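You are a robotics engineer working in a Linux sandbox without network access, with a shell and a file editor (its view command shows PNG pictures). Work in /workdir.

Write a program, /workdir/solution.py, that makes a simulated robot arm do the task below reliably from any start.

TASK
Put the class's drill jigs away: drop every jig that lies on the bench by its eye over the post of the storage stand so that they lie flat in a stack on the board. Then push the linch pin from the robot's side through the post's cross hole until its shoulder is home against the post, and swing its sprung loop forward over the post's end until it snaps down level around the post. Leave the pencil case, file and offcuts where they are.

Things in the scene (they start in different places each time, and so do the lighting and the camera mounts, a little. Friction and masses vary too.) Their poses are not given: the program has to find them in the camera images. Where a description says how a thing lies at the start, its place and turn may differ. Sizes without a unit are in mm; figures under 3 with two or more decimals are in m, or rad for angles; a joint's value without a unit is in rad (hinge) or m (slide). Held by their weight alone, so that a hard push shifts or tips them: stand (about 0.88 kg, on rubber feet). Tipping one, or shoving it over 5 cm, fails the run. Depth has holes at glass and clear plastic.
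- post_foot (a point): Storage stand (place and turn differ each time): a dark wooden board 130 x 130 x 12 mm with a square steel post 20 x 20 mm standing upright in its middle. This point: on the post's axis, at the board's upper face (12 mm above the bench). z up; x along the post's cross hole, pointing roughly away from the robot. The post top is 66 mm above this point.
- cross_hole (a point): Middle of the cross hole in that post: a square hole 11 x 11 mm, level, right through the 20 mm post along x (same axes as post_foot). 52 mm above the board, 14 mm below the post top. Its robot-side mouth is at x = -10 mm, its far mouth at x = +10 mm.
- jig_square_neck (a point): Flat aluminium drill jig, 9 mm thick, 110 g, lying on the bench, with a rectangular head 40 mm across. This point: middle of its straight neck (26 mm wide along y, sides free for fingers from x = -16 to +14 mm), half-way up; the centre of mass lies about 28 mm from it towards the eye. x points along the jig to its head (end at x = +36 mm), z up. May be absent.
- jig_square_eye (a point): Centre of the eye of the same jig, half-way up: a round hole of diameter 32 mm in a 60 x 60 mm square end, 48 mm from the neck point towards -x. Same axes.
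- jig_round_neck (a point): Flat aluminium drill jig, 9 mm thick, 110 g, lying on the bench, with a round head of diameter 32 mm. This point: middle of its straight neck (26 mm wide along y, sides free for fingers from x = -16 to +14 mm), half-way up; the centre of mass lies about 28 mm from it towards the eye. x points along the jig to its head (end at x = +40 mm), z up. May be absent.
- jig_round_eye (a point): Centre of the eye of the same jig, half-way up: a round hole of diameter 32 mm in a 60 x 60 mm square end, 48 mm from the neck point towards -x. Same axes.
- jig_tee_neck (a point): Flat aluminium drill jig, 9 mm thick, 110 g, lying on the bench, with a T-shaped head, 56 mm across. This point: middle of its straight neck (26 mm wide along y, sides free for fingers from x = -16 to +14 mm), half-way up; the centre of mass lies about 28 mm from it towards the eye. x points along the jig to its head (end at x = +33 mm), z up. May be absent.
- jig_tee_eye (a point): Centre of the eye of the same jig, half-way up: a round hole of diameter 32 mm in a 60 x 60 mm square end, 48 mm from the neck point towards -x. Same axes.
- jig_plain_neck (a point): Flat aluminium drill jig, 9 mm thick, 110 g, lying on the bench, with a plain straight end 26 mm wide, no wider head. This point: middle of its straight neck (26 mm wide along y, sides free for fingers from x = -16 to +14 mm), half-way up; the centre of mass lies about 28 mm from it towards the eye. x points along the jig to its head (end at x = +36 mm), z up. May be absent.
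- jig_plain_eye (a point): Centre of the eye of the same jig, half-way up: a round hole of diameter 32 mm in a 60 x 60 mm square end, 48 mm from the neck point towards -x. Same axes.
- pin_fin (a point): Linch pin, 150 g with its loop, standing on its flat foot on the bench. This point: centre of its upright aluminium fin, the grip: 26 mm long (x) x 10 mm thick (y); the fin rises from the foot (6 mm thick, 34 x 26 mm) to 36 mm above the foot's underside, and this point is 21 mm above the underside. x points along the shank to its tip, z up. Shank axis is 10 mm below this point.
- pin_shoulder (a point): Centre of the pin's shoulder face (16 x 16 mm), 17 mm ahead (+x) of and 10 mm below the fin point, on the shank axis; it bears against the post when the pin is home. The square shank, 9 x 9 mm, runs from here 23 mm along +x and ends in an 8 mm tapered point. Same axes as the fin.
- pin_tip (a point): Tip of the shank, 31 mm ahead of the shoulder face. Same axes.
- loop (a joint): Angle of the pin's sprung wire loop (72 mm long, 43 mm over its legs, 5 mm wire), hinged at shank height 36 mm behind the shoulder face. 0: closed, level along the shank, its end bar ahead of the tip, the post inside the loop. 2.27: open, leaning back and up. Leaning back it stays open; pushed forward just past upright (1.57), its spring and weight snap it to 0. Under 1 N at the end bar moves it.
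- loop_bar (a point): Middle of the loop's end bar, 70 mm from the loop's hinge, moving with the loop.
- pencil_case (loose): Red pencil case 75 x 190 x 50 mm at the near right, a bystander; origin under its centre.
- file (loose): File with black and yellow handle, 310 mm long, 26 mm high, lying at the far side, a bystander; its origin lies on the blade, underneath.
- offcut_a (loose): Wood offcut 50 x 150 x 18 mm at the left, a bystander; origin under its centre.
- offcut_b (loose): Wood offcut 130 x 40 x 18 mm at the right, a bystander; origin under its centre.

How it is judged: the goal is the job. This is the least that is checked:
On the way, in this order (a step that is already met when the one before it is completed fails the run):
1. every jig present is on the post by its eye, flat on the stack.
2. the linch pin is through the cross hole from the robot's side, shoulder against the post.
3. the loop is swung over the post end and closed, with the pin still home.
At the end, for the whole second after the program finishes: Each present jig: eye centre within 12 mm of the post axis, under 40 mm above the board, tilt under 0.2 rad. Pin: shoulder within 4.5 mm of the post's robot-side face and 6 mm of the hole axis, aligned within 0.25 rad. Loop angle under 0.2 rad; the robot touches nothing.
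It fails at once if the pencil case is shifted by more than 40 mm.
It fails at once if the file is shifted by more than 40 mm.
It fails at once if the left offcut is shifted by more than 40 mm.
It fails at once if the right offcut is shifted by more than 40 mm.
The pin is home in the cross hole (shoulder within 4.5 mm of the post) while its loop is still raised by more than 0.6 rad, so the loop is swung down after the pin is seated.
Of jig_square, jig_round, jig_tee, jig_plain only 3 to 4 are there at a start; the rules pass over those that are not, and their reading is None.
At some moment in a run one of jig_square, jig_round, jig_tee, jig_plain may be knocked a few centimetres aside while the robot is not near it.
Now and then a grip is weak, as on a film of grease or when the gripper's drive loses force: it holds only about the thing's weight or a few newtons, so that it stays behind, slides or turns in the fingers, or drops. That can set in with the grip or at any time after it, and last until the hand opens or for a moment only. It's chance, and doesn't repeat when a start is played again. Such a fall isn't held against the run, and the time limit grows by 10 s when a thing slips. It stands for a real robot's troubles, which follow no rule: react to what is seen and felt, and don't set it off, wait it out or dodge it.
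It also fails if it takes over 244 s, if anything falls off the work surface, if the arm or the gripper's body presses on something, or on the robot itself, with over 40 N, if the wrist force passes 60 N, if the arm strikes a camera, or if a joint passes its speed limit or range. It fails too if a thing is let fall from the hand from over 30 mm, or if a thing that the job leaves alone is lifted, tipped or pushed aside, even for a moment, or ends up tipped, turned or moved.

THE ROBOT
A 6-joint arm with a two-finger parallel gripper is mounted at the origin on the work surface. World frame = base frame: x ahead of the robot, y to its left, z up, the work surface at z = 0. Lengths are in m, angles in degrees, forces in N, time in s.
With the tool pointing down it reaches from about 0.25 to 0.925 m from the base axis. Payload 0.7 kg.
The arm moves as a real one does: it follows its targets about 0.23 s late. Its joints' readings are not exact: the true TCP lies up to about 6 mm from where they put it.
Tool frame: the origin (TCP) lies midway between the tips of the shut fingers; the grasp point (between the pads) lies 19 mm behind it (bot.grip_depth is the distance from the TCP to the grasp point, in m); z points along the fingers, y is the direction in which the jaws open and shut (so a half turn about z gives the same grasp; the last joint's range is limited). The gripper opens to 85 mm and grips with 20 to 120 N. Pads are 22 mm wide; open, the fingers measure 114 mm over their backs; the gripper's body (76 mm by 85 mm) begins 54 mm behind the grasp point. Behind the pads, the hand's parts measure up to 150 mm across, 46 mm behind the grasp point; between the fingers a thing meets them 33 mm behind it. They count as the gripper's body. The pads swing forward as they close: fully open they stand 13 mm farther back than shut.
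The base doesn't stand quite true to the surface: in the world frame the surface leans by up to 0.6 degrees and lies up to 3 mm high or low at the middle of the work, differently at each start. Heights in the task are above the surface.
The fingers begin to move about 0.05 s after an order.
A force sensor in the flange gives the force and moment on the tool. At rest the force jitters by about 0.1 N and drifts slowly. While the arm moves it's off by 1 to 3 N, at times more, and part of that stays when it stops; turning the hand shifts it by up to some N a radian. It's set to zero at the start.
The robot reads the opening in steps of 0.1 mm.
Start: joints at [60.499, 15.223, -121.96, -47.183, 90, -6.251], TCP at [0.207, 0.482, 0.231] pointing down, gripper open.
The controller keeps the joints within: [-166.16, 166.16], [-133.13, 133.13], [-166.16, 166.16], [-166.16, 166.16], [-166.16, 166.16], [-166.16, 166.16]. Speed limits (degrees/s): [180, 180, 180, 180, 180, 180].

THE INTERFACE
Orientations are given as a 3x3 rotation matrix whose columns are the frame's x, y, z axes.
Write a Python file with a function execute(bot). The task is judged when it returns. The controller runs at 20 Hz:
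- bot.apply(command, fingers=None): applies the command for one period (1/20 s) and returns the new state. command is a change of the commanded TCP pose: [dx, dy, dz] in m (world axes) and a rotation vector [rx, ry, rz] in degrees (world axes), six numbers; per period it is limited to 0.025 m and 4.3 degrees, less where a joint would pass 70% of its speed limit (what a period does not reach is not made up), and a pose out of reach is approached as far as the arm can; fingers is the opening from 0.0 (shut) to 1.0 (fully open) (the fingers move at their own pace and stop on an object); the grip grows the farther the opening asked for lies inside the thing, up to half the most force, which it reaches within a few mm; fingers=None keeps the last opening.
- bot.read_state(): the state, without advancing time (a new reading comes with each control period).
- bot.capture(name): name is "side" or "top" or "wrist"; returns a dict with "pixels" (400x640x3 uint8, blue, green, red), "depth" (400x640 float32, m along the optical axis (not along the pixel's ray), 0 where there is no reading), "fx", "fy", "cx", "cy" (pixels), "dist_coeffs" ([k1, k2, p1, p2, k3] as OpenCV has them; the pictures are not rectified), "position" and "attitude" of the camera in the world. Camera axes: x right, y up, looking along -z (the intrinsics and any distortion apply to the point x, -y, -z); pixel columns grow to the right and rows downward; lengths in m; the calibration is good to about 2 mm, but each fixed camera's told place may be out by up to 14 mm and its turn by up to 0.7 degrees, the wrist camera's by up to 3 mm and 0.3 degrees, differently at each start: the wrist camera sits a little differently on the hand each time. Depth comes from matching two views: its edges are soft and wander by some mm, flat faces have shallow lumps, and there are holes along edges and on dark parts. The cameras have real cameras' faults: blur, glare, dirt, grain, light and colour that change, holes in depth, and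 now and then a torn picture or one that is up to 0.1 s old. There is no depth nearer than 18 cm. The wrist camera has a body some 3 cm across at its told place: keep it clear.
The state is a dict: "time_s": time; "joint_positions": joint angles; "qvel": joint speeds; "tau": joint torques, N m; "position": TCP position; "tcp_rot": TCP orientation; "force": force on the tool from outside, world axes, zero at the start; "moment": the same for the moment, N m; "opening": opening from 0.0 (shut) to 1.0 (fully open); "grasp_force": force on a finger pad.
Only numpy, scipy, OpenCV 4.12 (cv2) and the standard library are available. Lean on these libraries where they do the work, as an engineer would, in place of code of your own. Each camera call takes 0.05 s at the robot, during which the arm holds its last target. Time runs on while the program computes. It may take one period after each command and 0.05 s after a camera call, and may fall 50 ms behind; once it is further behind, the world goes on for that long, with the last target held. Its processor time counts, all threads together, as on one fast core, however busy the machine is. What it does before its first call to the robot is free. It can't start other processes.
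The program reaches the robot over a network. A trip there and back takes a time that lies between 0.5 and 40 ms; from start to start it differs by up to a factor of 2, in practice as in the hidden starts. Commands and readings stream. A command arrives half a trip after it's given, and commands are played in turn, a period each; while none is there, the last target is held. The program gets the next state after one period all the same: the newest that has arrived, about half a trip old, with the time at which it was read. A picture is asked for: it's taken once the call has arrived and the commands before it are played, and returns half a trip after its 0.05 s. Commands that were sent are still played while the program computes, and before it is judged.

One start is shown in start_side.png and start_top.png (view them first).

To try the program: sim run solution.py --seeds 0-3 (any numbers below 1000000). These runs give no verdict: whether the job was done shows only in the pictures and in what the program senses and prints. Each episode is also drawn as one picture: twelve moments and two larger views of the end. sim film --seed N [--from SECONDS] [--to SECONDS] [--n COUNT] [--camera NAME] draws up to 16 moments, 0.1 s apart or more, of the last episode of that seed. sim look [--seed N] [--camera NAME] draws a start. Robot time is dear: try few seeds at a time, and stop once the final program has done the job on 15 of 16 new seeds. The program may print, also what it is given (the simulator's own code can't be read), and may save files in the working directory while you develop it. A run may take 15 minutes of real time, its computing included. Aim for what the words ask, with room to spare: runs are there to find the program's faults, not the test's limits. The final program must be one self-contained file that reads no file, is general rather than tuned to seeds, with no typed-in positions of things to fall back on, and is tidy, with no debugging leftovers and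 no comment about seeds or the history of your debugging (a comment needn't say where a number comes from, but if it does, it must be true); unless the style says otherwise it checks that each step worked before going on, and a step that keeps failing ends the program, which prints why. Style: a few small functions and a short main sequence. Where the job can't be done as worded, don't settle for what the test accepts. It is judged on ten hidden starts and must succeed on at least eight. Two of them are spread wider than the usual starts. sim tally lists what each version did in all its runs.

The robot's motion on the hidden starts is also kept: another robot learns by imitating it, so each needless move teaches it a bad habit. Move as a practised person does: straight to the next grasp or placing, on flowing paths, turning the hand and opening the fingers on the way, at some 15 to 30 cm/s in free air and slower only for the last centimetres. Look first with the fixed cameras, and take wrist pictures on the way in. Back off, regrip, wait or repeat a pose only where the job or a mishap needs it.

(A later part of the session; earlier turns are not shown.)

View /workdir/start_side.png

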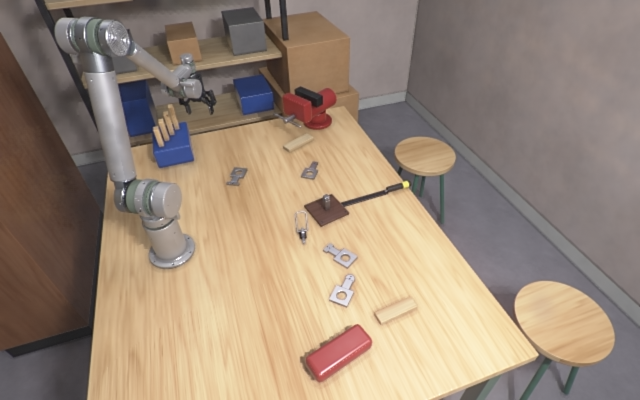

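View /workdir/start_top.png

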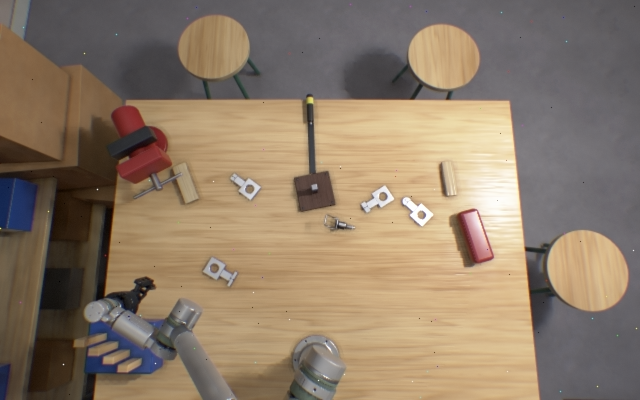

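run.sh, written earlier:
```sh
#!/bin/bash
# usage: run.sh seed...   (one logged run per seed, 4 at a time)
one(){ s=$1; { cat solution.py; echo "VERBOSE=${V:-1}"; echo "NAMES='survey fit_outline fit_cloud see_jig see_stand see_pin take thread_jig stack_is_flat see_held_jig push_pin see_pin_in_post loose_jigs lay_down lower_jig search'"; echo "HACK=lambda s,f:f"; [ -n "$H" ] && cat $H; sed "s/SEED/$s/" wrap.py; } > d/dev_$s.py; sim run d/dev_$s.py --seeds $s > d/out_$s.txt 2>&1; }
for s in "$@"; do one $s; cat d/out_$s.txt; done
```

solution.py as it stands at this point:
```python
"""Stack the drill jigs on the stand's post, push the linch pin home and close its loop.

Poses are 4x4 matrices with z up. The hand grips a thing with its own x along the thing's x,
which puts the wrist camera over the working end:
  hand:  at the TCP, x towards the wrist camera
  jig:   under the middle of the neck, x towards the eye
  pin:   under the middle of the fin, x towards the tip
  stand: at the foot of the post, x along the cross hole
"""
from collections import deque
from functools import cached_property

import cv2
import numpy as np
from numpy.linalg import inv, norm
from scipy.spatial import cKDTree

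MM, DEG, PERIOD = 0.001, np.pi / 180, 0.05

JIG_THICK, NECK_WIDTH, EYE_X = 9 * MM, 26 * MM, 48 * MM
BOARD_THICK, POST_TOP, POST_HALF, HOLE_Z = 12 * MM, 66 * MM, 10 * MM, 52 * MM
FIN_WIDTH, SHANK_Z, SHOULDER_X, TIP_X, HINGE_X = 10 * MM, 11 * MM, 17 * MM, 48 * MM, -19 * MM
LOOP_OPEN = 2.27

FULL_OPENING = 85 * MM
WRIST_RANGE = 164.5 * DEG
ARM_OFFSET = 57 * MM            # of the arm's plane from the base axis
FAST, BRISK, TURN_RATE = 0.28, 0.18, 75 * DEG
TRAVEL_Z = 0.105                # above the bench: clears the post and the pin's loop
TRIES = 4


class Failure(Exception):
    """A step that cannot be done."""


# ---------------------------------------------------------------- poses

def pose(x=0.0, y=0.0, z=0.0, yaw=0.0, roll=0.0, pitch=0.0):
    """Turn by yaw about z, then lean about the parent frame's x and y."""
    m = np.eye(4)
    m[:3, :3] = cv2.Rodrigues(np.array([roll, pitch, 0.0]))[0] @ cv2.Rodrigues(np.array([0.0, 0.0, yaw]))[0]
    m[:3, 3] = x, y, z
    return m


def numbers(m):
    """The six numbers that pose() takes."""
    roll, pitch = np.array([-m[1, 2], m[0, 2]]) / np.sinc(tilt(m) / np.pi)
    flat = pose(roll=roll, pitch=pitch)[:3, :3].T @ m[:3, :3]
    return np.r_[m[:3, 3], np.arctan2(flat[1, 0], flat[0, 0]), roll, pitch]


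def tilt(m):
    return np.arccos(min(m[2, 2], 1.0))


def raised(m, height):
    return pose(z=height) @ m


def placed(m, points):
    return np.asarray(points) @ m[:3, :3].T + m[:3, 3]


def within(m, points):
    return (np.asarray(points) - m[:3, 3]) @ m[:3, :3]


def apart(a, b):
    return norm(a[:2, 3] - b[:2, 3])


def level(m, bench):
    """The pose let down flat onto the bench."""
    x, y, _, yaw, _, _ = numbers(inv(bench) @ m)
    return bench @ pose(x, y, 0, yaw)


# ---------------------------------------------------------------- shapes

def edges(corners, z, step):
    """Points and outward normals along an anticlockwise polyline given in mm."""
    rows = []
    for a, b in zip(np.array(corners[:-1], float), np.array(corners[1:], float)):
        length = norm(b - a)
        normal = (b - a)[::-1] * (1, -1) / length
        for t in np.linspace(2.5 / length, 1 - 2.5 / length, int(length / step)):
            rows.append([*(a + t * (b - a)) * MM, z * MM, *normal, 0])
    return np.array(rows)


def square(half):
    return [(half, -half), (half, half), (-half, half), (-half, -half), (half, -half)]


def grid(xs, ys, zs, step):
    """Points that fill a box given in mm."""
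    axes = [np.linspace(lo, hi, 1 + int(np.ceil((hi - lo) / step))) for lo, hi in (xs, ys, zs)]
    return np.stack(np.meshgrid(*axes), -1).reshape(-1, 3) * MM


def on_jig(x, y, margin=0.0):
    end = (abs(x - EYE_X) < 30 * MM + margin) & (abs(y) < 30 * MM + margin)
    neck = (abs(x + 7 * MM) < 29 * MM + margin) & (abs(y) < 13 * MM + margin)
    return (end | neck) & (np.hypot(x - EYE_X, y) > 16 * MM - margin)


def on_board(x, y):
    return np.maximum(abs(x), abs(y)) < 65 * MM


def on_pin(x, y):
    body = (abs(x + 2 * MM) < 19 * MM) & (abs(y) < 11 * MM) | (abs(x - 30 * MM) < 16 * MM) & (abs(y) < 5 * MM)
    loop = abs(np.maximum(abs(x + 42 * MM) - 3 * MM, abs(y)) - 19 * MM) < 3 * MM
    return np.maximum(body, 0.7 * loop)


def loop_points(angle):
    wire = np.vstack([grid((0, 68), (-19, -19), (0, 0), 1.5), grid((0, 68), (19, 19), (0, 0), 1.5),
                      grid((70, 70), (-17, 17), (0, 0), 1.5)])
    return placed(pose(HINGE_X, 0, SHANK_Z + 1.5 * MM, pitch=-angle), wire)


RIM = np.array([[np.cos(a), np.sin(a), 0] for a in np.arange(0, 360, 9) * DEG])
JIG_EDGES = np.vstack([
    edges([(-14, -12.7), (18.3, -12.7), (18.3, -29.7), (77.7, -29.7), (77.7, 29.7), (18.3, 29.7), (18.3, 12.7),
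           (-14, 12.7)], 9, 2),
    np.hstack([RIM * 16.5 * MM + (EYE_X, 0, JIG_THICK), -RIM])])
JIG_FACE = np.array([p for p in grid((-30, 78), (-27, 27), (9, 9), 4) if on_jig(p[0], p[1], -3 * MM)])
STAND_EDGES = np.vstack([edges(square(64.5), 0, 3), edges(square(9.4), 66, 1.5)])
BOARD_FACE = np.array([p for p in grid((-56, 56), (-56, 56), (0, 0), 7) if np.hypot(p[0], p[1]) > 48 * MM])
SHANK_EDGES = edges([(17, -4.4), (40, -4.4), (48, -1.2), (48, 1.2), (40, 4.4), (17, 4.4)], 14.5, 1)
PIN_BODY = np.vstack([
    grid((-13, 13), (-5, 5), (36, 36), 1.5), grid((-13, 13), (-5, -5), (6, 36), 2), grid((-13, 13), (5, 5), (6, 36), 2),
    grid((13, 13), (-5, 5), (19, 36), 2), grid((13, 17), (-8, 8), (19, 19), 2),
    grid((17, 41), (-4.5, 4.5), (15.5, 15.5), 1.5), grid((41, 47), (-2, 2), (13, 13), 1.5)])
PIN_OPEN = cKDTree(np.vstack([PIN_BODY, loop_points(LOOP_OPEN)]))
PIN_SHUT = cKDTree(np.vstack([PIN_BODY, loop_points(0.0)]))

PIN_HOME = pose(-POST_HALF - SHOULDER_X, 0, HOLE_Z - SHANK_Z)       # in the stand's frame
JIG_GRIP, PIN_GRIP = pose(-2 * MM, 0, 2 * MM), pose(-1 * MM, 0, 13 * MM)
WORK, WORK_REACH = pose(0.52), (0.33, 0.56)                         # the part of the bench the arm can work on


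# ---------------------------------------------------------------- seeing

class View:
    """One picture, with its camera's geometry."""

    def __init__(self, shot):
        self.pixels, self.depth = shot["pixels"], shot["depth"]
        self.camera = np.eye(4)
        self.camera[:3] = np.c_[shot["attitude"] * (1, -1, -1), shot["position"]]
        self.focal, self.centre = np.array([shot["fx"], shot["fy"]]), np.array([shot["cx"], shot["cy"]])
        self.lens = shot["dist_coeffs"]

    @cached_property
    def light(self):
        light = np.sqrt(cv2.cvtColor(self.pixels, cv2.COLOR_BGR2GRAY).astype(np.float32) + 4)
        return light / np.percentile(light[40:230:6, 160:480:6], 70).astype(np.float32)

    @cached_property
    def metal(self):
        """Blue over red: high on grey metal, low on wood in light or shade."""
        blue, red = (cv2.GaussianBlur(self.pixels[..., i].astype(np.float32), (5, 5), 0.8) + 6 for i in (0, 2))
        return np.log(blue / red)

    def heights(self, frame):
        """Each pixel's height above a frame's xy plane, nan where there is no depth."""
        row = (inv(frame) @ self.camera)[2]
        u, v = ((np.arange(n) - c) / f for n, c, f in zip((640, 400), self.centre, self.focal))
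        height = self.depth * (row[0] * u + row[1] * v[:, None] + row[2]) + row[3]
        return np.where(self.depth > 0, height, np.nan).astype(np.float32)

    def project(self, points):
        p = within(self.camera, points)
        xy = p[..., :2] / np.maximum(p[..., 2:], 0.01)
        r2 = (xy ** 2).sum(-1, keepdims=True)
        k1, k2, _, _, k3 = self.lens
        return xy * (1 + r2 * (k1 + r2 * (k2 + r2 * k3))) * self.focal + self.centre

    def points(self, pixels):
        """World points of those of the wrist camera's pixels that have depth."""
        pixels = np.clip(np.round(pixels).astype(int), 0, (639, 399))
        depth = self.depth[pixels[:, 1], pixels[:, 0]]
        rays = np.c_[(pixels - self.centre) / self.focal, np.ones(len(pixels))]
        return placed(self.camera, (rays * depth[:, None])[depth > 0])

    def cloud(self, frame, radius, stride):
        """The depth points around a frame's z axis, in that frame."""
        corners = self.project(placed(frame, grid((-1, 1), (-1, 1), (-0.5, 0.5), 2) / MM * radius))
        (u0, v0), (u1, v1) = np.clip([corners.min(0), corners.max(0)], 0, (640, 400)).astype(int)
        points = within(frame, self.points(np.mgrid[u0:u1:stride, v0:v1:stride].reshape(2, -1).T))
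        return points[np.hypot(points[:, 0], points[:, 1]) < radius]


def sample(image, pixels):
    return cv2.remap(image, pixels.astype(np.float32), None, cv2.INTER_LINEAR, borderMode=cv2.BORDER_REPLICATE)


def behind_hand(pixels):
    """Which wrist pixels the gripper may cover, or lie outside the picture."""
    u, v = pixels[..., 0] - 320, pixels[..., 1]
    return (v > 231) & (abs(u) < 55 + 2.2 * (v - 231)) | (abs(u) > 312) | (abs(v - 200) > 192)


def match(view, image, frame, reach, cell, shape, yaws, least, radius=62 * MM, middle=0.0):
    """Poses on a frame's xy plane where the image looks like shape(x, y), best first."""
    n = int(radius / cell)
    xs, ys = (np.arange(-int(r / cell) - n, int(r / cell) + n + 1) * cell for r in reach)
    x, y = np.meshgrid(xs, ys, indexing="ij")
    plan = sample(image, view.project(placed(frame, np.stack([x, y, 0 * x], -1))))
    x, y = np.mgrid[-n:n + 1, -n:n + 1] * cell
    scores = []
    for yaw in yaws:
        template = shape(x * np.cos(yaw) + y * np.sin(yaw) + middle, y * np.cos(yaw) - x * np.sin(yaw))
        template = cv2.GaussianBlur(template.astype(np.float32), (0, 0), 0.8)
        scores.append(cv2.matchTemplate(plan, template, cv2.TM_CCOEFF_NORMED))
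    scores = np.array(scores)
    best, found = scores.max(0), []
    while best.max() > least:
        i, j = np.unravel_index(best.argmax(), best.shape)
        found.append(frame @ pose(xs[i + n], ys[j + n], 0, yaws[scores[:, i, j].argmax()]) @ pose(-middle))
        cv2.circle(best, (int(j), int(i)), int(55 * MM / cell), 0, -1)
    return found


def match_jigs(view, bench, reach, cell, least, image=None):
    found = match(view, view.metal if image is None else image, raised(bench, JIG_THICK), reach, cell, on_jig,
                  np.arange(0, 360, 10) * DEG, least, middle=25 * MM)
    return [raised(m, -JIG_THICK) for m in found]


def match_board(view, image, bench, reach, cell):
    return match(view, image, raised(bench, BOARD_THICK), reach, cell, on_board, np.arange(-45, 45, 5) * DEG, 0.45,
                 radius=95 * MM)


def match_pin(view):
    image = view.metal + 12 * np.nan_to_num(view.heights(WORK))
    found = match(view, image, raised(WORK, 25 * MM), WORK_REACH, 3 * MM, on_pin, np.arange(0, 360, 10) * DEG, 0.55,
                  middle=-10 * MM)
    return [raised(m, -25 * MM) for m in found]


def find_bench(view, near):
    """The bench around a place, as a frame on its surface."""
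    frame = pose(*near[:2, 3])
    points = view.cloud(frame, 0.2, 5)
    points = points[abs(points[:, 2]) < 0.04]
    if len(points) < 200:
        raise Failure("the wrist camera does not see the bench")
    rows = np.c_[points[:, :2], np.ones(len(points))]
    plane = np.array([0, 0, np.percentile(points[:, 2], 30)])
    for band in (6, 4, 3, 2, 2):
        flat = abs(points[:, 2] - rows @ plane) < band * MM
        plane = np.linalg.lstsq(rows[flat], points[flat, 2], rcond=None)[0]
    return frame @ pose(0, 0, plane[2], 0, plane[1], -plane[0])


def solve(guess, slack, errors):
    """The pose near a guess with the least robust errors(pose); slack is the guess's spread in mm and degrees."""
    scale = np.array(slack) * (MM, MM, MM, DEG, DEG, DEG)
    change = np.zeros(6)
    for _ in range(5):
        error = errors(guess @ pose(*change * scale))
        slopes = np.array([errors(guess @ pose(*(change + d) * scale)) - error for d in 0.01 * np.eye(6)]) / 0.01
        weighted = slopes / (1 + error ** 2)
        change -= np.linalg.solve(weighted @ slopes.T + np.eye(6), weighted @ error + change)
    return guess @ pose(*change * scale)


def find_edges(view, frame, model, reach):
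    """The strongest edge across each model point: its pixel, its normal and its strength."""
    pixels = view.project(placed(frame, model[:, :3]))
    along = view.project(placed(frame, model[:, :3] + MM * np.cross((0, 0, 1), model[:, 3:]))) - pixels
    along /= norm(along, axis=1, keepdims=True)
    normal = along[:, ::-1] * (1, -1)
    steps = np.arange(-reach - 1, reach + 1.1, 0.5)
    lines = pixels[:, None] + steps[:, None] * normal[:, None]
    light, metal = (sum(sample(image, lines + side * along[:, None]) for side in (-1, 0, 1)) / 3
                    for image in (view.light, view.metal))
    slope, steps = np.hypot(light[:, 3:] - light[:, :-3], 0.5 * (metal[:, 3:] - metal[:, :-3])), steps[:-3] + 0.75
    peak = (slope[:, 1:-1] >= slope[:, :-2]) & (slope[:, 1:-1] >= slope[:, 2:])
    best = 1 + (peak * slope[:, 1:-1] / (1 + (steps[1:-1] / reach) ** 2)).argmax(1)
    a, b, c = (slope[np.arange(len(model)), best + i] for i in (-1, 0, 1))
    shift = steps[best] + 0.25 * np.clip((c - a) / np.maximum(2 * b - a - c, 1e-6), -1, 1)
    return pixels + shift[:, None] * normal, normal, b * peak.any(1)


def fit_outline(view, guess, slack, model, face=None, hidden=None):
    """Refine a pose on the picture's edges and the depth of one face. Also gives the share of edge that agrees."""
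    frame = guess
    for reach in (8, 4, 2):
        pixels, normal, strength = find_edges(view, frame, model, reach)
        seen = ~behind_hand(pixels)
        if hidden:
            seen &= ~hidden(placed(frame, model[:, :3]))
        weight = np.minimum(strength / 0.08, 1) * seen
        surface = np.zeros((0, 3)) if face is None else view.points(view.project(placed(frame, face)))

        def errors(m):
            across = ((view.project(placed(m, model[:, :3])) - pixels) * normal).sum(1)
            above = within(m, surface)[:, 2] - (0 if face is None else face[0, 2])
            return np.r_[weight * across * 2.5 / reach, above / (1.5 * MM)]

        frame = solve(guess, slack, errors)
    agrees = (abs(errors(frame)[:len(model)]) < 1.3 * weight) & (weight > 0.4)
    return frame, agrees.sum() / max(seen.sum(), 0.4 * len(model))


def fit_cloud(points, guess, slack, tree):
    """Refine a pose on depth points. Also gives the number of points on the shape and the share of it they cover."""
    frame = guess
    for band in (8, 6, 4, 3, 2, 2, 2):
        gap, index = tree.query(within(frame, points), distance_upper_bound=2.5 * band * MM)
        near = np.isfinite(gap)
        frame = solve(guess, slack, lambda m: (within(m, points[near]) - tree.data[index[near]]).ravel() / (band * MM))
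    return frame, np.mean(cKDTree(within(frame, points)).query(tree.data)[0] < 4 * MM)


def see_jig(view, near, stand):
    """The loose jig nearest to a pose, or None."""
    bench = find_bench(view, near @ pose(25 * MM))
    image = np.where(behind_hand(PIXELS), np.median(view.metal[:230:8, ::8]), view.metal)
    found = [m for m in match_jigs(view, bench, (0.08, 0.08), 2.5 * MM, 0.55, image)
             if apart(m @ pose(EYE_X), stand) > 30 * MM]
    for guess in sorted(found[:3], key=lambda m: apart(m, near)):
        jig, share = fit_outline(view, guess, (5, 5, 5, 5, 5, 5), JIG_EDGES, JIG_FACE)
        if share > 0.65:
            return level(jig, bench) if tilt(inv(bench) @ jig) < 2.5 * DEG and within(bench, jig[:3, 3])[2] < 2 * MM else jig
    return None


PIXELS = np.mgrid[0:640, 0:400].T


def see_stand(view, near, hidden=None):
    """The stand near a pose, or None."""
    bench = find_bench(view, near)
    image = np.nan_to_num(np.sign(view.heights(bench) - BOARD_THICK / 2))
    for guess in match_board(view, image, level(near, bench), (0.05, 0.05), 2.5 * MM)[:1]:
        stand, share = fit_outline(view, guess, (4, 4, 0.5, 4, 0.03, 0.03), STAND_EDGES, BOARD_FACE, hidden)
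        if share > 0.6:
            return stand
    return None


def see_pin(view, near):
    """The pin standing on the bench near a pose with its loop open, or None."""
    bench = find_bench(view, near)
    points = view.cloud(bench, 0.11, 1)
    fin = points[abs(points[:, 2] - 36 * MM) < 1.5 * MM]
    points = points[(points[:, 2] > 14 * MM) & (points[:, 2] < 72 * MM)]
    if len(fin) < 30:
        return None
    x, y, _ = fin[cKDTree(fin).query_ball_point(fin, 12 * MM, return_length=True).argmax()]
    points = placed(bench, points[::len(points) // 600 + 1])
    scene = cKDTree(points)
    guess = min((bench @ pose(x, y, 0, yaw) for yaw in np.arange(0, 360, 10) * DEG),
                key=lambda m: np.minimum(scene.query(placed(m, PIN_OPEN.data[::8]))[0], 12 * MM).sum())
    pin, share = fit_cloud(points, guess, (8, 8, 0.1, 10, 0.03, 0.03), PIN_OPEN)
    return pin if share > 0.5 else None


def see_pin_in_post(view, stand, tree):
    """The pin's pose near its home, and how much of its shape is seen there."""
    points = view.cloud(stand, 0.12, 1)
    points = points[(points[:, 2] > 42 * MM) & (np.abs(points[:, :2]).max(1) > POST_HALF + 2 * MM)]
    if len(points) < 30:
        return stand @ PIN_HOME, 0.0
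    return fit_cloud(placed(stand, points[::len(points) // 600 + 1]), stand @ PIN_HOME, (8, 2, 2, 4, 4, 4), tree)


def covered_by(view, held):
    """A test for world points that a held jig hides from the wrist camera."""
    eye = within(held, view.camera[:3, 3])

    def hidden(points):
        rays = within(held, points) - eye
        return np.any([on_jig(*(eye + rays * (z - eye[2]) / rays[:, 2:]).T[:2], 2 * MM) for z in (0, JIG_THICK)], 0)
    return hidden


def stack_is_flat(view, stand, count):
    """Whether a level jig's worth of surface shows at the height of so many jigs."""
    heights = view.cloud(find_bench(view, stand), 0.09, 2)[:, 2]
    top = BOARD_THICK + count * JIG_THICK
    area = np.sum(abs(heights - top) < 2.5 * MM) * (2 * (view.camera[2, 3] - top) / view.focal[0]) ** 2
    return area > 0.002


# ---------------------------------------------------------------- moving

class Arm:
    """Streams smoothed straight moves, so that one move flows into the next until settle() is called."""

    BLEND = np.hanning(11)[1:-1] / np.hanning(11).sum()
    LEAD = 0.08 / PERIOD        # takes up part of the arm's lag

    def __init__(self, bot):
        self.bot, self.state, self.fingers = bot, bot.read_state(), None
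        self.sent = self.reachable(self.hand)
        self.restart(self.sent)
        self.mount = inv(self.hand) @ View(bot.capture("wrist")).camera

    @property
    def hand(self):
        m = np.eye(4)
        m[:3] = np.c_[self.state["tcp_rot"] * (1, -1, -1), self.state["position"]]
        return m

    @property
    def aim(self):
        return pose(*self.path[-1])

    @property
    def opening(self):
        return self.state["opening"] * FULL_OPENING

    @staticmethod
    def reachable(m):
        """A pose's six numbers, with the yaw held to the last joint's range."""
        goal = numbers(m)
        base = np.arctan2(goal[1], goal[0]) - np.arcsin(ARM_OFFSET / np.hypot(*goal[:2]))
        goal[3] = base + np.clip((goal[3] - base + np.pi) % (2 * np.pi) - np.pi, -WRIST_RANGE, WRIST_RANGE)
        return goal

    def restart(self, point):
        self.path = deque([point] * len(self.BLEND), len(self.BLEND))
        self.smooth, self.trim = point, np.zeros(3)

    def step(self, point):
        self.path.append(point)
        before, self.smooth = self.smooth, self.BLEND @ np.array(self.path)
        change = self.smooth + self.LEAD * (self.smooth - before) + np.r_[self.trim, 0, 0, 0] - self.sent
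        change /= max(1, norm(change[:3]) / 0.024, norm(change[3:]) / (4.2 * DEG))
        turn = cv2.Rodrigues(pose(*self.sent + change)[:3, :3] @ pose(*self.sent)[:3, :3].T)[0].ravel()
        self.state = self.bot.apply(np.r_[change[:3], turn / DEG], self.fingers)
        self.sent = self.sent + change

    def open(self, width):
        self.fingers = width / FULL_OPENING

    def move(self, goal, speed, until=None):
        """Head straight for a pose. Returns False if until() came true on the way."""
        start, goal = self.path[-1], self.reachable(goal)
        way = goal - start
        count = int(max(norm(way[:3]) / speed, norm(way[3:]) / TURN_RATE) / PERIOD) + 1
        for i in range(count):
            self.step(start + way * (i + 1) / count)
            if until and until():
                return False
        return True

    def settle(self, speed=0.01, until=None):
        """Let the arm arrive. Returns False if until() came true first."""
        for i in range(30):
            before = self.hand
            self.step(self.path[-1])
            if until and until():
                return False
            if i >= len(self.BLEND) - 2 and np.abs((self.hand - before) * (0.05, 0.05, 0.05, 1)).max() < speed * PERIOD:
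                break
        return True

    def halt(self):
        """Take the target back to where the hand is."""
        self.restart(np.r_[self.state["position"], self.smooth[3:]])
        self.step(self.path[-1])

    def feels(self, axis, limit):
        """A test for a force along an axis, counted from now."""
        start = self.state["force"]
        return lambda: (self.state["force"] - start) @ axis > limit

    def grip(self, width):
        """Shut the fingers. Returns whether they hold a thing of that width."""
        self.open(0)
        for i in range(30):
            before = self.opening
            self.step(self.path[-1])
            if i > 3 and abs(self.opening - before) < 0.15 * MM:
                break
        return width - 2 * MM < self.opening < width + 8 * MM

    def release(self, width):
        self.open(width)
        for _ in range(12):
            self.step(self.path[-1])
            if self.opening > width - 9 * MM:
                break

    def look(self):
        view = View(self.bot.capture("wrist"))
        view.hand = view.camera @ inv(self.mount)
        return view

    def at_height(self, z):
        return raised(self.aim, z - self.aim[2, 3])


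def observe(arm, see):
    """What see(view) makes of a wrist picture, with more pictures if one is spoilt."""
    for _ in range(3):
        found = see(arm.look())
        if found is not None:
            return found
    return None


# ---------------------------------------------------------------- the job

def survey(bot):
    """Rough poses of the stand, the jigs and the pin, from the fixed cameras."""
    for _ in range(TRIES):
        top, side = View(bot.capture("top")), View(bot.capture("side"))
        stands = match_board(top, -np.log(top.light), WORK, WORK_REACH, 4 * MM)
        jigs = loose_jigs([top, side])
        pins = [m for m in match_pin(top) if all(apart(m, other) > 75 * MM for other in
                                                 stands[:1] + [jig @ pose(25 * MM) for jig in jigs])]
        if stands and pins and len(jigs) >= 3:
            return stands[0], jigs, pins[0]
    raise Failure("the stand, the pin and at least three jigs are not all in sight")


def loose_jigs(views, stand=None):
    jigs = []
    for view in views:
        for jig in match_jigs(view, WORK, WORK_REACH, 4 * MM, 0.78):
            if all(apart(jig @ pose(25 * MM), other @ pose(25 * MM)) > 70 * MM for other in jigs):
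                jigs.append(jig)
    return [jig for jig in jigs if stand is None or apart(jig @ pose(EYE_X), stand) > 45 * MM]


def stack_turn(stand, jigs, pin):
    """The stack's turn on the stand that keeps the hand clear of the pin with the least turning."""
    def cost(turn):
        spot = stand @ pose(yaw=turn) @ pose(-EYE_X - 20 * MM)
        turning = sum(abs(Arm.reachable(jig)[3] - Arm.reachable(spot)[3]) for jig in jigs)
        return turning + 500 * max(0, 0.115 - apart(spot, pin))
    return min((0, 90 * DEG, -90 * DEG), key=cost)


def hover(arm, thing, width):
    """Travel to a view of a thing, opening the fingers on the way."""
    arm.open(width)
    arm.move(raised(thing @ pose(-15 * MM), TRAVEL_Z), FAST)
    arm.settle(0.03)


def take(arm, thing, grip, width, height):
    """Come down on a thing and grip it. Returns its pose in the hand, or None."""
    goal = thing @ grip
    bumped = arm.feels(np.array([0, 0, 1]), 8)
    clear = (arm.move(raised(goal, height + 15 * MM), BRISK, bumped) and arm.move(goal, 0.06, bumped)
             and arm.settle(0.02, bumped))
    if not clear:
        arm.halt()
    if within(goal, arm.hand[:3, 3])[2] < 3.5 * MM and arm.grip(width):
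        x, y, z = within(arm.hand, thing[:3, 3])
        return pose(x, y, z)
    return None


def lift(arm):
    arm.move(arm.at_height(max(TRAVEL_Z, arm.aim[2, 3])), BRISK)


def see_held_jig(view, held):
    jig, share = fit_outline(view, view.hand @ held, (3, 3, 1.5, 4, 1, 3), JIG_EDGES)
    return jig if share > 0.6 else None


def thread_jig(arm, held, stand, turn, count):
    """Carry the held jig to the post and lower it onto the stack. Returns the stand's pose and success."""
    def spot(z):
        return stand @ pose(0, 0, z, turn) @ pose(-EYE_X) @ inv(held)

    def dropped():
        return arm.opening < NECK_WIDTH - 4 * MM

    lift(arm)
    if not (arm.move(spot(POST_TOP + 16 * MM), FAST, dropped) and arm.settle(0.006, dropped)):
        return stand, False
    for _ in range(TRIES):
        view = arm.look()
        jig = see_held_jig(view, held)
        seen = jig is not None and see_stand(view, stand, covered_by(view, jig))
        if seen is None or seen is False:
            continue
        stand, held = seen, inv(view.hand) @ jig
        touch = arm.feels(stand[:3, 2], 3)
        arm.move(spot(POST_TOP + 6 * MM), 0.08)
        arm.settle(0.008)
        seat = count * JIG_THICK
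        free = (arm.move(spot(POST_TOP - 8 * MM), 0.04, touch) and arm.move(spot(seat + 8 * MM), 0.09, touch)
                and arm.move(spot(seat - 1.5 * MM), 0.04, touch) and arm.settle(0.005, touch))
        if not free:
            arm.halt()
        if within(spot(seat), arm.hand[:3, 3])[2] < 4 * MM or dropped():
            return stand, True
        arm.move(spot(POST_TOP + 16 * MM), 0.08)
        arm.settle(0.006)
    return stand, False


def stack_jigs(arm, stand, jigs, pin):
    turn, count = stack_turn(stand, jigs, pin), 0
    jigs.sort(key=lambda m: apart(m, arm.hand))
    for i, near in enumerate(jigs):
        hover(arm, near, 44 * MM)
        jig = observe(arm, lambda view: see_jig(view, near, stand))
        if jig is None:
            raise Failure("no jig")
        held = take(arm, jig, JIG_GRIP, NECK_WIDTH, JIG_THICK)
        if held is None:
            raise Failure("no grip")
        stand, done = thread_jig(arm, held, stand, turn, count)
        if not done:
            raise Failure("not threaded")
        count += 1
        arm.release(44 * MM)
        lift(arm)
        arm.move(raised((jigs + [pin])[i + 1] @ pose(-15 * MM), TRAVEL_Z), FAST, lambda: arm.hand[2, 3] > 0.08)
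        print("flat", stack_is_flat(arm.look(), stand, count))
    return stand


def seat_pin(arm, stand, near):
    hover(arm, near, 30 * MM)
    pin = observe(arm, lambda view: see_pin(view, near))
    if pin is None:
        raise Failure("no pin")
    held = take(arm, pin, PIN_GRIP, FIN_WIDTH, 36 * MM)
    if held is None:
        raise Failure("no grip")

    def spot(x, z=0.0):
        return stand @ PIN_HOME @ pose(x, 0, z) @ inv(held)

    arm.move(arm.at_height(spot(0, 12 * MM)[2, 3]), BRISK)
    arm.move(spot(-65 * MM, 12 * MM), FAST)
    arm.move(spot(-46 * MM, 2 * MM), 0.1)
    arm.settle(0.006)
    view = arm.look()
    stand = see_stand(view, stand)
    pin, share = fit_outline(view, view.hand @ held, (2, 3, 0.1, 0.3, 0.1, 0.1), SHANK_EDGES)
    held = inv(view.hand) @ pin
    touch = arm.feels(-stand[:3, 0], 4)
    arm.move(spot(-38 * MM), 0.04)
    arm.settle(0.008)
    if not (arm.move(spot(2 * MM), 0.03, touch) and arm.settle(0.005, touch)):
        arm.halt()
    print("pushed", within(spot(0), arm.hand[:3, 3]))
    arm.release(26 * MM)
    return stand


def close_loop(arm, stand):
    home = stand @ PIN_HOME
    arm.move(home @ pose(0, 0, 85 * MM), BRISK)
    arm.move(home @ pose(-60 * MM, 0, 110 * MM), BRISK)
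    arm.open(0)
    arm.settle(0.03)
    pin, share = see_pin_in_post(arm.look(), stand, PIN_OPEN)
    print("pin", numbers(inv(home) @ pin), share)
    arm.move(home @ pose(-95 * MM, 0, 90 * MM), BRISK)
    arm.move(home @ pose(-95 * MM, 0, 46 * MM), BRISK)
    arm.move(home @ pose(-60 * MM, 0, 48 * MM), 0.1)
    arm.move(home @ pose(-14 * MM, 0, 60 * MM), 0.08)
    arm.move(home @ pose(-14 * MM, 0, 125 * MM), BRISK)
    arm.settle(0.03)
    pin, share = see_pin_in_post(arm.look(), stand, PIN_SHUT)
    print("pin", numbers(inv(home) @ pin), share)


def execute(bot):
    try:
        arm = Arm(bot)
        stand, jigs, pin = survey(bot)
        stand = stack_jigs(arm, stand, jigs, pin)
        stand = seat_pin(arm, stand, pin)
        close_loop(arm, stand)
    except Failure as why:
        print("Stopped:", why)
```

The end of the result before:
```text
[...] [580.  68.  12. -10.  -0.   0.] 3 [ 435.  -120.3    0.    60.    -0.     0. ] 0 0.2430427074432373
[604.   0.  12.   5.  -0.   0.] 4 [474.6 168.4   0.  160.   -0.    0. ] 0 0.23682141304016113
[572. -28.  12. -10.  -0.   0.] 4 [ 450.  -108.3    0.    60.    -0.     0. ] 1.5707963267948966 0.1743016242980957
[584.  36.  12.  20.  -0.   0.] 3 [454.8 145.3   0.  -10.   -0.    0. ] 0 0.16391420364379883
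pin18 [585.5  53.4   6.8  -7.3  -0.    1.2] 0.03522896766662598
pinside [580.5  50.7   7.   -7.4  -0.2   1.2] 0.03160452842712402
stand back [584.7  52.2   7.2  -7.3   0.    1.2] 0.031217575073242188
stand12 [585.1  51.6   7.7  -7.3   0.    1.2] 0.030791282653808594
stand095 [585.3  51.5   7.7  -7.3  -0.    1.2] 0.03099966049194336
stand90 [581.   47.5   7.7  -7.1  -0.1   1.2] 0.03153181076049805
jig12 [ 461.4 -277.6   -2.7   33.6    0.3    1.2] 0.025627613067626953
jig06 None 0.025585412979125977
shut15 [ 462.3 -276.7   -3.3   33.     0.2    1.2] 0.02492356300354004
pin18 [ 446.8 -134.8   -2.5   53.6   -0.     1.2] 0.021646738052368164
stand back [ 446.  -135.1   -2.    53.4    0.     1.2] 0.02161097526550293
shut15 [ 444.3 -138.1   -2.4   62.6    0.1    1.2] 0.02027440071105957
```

```bash
cd /workdir; ./run.sh 0
```

```text
seed 0: ran (6.69 s, 0.16 s of it while the program computed)
  peaks (forces smoothed over 0.04 s; joint_speed as a share of its limit): {'wrist_N': 5.62, 'joint_speed': 0.35}
  printed:
      0.26 c2 loose_jigs ([499.0, -204.0, 0.0, 0.0, -0.0, 0.0], [535.2, 184.1, 0.0, -140.0, -0.0, 0.0], [579.2, 316.1, 0.0, -140.0, -0.0, 0.0], [563.2, -376.1, 0.0, 140.0, -0.0, 0.0]) 128ms
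      0.33 c2 survey ([588.0, -12.0, 12.0, 5.0, -0.0, 0.0], ([499.0, -204.0, 0.0, 0.0, -0.0, 0.0], [535.2, 184.1, 0.0, -140.0, -0.0, 0.0], [579.2, 316.1, 0.0, -140.0, -0.0, 0.0], [563.2, -376.1, 0.0, 140.0, -0.0, 0.0]), [439.4, 47.6, 0.0, -20.0, -0.0, 0.0]) 312ms
      3.68 c3 fit_outline ([564.6, 315.8, 1.5, -140.0, -0.4, 0.3], 0.97) 17ms
      3.68 c3 see_jig [564.6, 315.8, 1.4, -140.0, -0.1, 0.3] 38ms
      5.38 c3 take None 37ms
    Stopped: no grip
seed 0 drawn, picture: /workdir/pics/film_8_0.png
1 run
```

```bash
cd /workdir; cat > st.py <<'E'
import pickle,sys,numpy as np
np.set_printoptions(suppress=True,linewidth=170)
L=pickle.load(open('d/run_%s.pkl'%sys.argv[1],'rb'));a,b=map(float,sys.argv[2:4]);k=int(sys.argv[4]) if len(sys.argv)>4 else 1
for p,c,f,s in L['steps'][::k]:
    if a<=s['time_s']<=b: print('%.2f'%s['time_s'],(p*1e3).round(1),(s['position']*1e3).round(1),s['force'].round(1),s['moment'].round(2),'%.1f %.0f q6 %.0f'%(s['opening']*85,s['grasp_force'],s['joint_positions'][5]))
E
python3 st.py 0 2.8 7
```

```text
2.83 [533.1 349.2 123.9] [499.2 363.9 137.5] [ -0.6 -14.2   0.1] [-0.49  0.03 -0.14] 44.0 0 q6 122
2.88 [540.  346.4 121.6] [506.3 361.2 135.4] [ -0.5 -14.8  -0.4] [-0.47  0.03 -0.15] 44.0 0 q6 126
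2.92 [546.8 343.6 119.4] [513.4 358.6 133.4] [ -0.4 -14.7  -0.4] [-0.49  0.06 -0.13] 44.0 0 q6 129
2.98 [553.7 340.8 117.1] [520.3 355.8 131.2] [ -1.6 -14.5  -0.2] [-0.48  0.07 -0.13] 44.0 0 q6 132
3.02 [560.5 338.  114.9] [527.2 353.  129. ] [ -2.2 -15.4   0.7] [-0.49  0.09 -0.14] 44.0 0 q6 135
3.08 [567.4 335.2 112.6] [534.1 350.3 126.8] [ -2.7 -13.8   0.2] [-0.49  0.1  -0.12] 44.0 0 q6 138
3.12 [574.2 332.4 110.4] [541.  347.5 124.5] [ -3.2 -14.5  -0.7] [-0.52  0.12 -0.13] 44.0 0 q6 141
3.17 [580.7 329.8 108.3] [547.8 344.7 122.3] [ -4.1 -14.4  -0.6] [-0.48  0.15 -0.15] 44.0 0 q6 145
3.23 [586.2 327.5 106.5] [554.7 341.9 120.1] [ -4.2 -15.1   0.4] [-0.5   0.14 -0.14] 44.0 0 q6 148
3.27 [590.1 325.9 105.2] [561.5 339.2 117.9] [ -4.4 -13.9   0.2] [-0.48  0.16 -0.12] 44.0 0 q6 151
3.33 [592.2 325.1 104.5] [568.1 336.5 115.7] [ -4.1 -14.7  -0.5] [-0.48  0.17 -0.12] 44.0 0 q6 154
3.38 [592.8 324.8 104.3] [574.2 333.9 113.6] [ -5.4 -14.1  -0.6] [-0.46  0.17 -0.12] 44.0 0 q6 157
3.42 [592.3 325.  104.5] [579.3 331.7 111.8] [ -5.6 -13.8  -0.2] [-0.48  0.18 -0.12] 44.0 0 q6 159
3.48 [591.5 325.4 104.7] [583.3 329.9 110.4] [ -5.5 -13.3  -0.5] [-0.46  0.2  -0.13] 44.0 0 q6 161
3.52 [590.9 325.6 104.9] [586.1 328.7 109.3] [ -5.3 -13.2  -0.8] [-0.44  0.19 -0.11] 44.0 0 q6 162
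3.58 [590.6 325.7 105. ] [587.8 327.9 108.7] [ -6.1 -13.3  -0.5] [-0.45  0.21 -0.11] 44.0 0 q6 163
3.62 [590.6 325.7 105. ] [588.8 327.5 108.3] [ -6.2 -13.5  -0.9] [-0.44  0.21 -0.12] 44.0 0 q6 164
3.73 [590.5 325.7 104.6] [589.8 327.1 107.5] [ -6.2 -13.   -0.6] [-0.44  0.23 -0.12] 44.0 0 q6 164
3.78 [590.  325.5 103.1] [590.  326.9 107.1] [ -6.3 -13.4  -0.3] [-0.44  0.22 -0.1 ] 44.0 0 q6 164
3.83 [589.  325.1  99.7] [590.1 326.7 106.7] [ -6.2 -13.3  -0. ] [-0.46  0.2  -0.12] 44.0 0 q6 164
3.88 [587.3 324.5  94.4] [590.1 326.5 106. ] [ -6.  -13.3  -0. ] [-0.44  0.21 -0.12] 44.0 0 q6 164
3.93 [585.1 323.7  87.3] [590.  326.3 104.9] [ -6.8 -12.9  -0.5] [-0.44  0.24 -0.1 ] 44.0 0 q6 164
3.98 [582.4 322.8  79. ] [590.6 326.5 103.7] [ -6.5 -13.    0.4] [-0.44  0.22 -0.12] 44.0 0 q6 164
4.03 [579.7 321.9  70.3] [591.1 326.6 101.6] [ -6.  -12.5   1.3] [-0.41  0.19 -0.1 ] 44.0 0 q6 164
4.08 [577.  320.9  61.8] [589.9 326.1  97. ] [ -5.4 -13.5   0.8] [-0.44  0.18 -0.1 ] 44.0 0 q6 164
4.13 [574.5 320.   53.8] [587.7 325.1  90.5] [ -5.7 -14.4   0.3] [-0.45  0.2  -0.11] 44.0 0 q6 164
4.18 [572.1 319.2  46. ] [585.2 324.   83.1] [ -5.8 -13.8  -0.1] [-0.44  0.21 -0.1 ] 44.0 0 q6 164
4.23 [569.7 318.3  38.5] [582.9 323.   75.4] [ -5.8 -13.9   0.3] [-0.46  0.21 -0.1 ] 44.0 0 q6 164
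4.28 [567.8 317.7  31.8] [580.6 321.9  67.6] [ -6.  -13.1  -0.2] [-0.44  0.22 -0.1 ] 44.0 0 q6 164
4.33 [566.4 317.2  26.2] [578.2 320.9  59.8] [ -6.4 -13.1  -0.1] [-0.43  0.22 -0.12] 44.0 0 q6 164
4.38 [565.6 316.9  22. ] [575.9 319.9  52.1] [ -6.9 -12.8  -0.3] [-0.46  0.24 -0.1 ] 44.0 0 q6 164
4.43 [565.4 316.8  18.9] [573.8 318.9  44.8] [ -6.3 -12.8  -0.1] [-0.43  0.21 -0.11] 44.0 0 q6 164
4.48 [565.6 316.9  16.6] [571.9 318.   38.2] [ -6.3 -12.6  -0.3] [-0.44  0.22 -0.11] 44.0 0 q6 164
4.53 [565.9 317.   14.5] [570.3 317.3  32.4] [ -5.9 -12.7  -0.6] [-0.45  0.21 -0.09] 44.0 0 q6 164
4.58 [566.1 317.1  12.3] [569.2 316.8  27.5] [ -5.9 -13.2  -0.4] [-0.45  0.22 -0.1 ] 44.0 0 q6 164
4.63 [566.2 317.1   9.8] [568.4 316.5  23.5] [ -6.1 -12.9  -0.3] [-0.45  0.21 -0.09] 44.0 0 q6 164
4.68 [566.2 317.1   7.3] [568.  316.3  20.3] [ -6.5 -13.7   0.2] [-0.43  0.2  -0.11] 44.0 0 q6 164
4.73 [566.2 317.1   5.1] [567.8 316.2  17.6] [ -5.9 -13.3   0.2] [-0.44  0.23 -0.1 ] 44.0 0 q6 164
4.78 [566.2 317.1   3.6] [567.8 316.2  15. ] [ -6.3 -13.4  -0.2] [-0.44  0.21 -0.09] 44.0 0 q6 164
4.83 [566.2 317.1   2.8] [567.7 316.2  12.4] [ -6.  -13.2  -0.1] [-0.43  0.19 -0.1 ] 44.0 0 q6 164
4.88 [566.2 317.1   2.6] [567.5 316.1  10. ] [ -6.  -13.3   0.1] [-0.45  0.2  -0.12] 44.0 0 q6 164
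4.93 [566.2 317.1   2.8] [567.3 316.    7.8] [ -5.8 -12.6  -0.2] [-0.43  0.22 -0.11] 44.0 0 q6 164
4.98 [566.2 317.1   3.1] [567.1 315.9   6.1] [ -5.9 -13.2  -0.3] [-0.45  0.21 -0.1 ] 44.0 0 q6 164
5.03 [566.2 317.1   3.3] [567.  315.8   4.9] [ -6.  -13.2  -0.2] [-0.46  0.2  -0.1 ] 44.0 0 q6 164
5.08 [566.2 317.1   3.4] [566.9 315.8   4.2] [ -6.  -13.2  -0.1] [-0.44  0.2  -0.11] 44.0 0 q6 164
5.13 [566.2 317.1   3.4] [566.9 315.8   4. ] [ -6.3 -13.3  -0. ] [-0.44  0.2  -0.1 ] 44.0 0 q6 164
5.18 [566.2 317.1   3.4] [566.9 316.    4. ] [ -6.1 -13.4  -0.1] [-0.46  0.2  -0.11] 39.3 0 q6 164
5.23 [566.2 317.1   3.4] [566.8 316.3   4. ] [ -6.  -13.5   0.3] [-0.47  0.2  -0.11] 32.0 0 q6 164
5.28 [566.2 317.1   3.4] [566.7 316.7   4.2] [ -9.8 -13.5  12. ] [-0.52  0.8  -0.11] 24.7 26 q6 164
5.33 [566.2 317.1   3.4] [567.  317.    4.4] [ -5.8 -14.1   3.9] [-0.63  0.19 -0.08] 23.4 60 q6 164
5.38 [566.2 317.1   3.4] [567.  317.    4.4] [ -5.3 -14.2   3.7] [-0.63  0.13 -0.06] 23.4 60 q6 164
```

```bash
cd /workdir; sed -i 's/return width - 2 \* MM < self.opening/return width - 5 * MM < self.opening/; s/NECK_WIDTH - 4 \* MM/NECK_WIDTH - 7 * MM/' solution.py; ./run.sh 0
```

```text
seed 0: ran (7.3 s, 0.12 s of it while the program computed)
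  peaks (forces smoothed over 0.04 s; joint_speed as a share of its limit): {'wrist_N': 5.16, 'joint_speed': 0.35}
  printed:
      0.23 c2 loose_jigs ([499.0, -204.0, 0.0, 0.0, -0.0, 0.0], [535.2, 184.1, 0.0, -140.0, -0.0, 0.0], [579.2, 316.1, 0.0, -140.0, -0.0, 0.0], [563.2, -376.1, 0.0, 140.0, -0.0, 0.0]) 79ms
      0.28 c2 survey ([588.0, -12.0, 12.0, 5.0, -0.0, 0.0], ([499.0, -204.0, 0.0, 0.0, -0.0, 0.0], [535.2, 184.1, 0.0, -140.0, -0.0, 0.0], [579.2, 316.1, 0.0, -140.0, -0.0, 0.0], [563.2, -376.1, 0.0, 140.0, -0.0, 0.0]), [439.4, 47.6, 0.0, -20.0, -0.0, 0.0]) 216ms
      3.64 c3 fit_outline ([564.7, 315.8, 1.6, -140.0, -0.2, 0.4], 0.97) 19ms
      3.64 c3 see_jig [564.7, 315.8, 1.4, -140.0, -0.2, 0.3] 39ms
      5.34 c3 take [2.6, -0.5, -3.0, 0.0, -0.0, 0.0] 33ms
      5.99 c3 thread_jig ([588.0, -12.0, 12.0, 5.0, -0.0, 0.0], False) 15ms
    Stopped: not threaded
seed 0 drawn, picture: /workdir/pics/film_9_0.png
1 run
```

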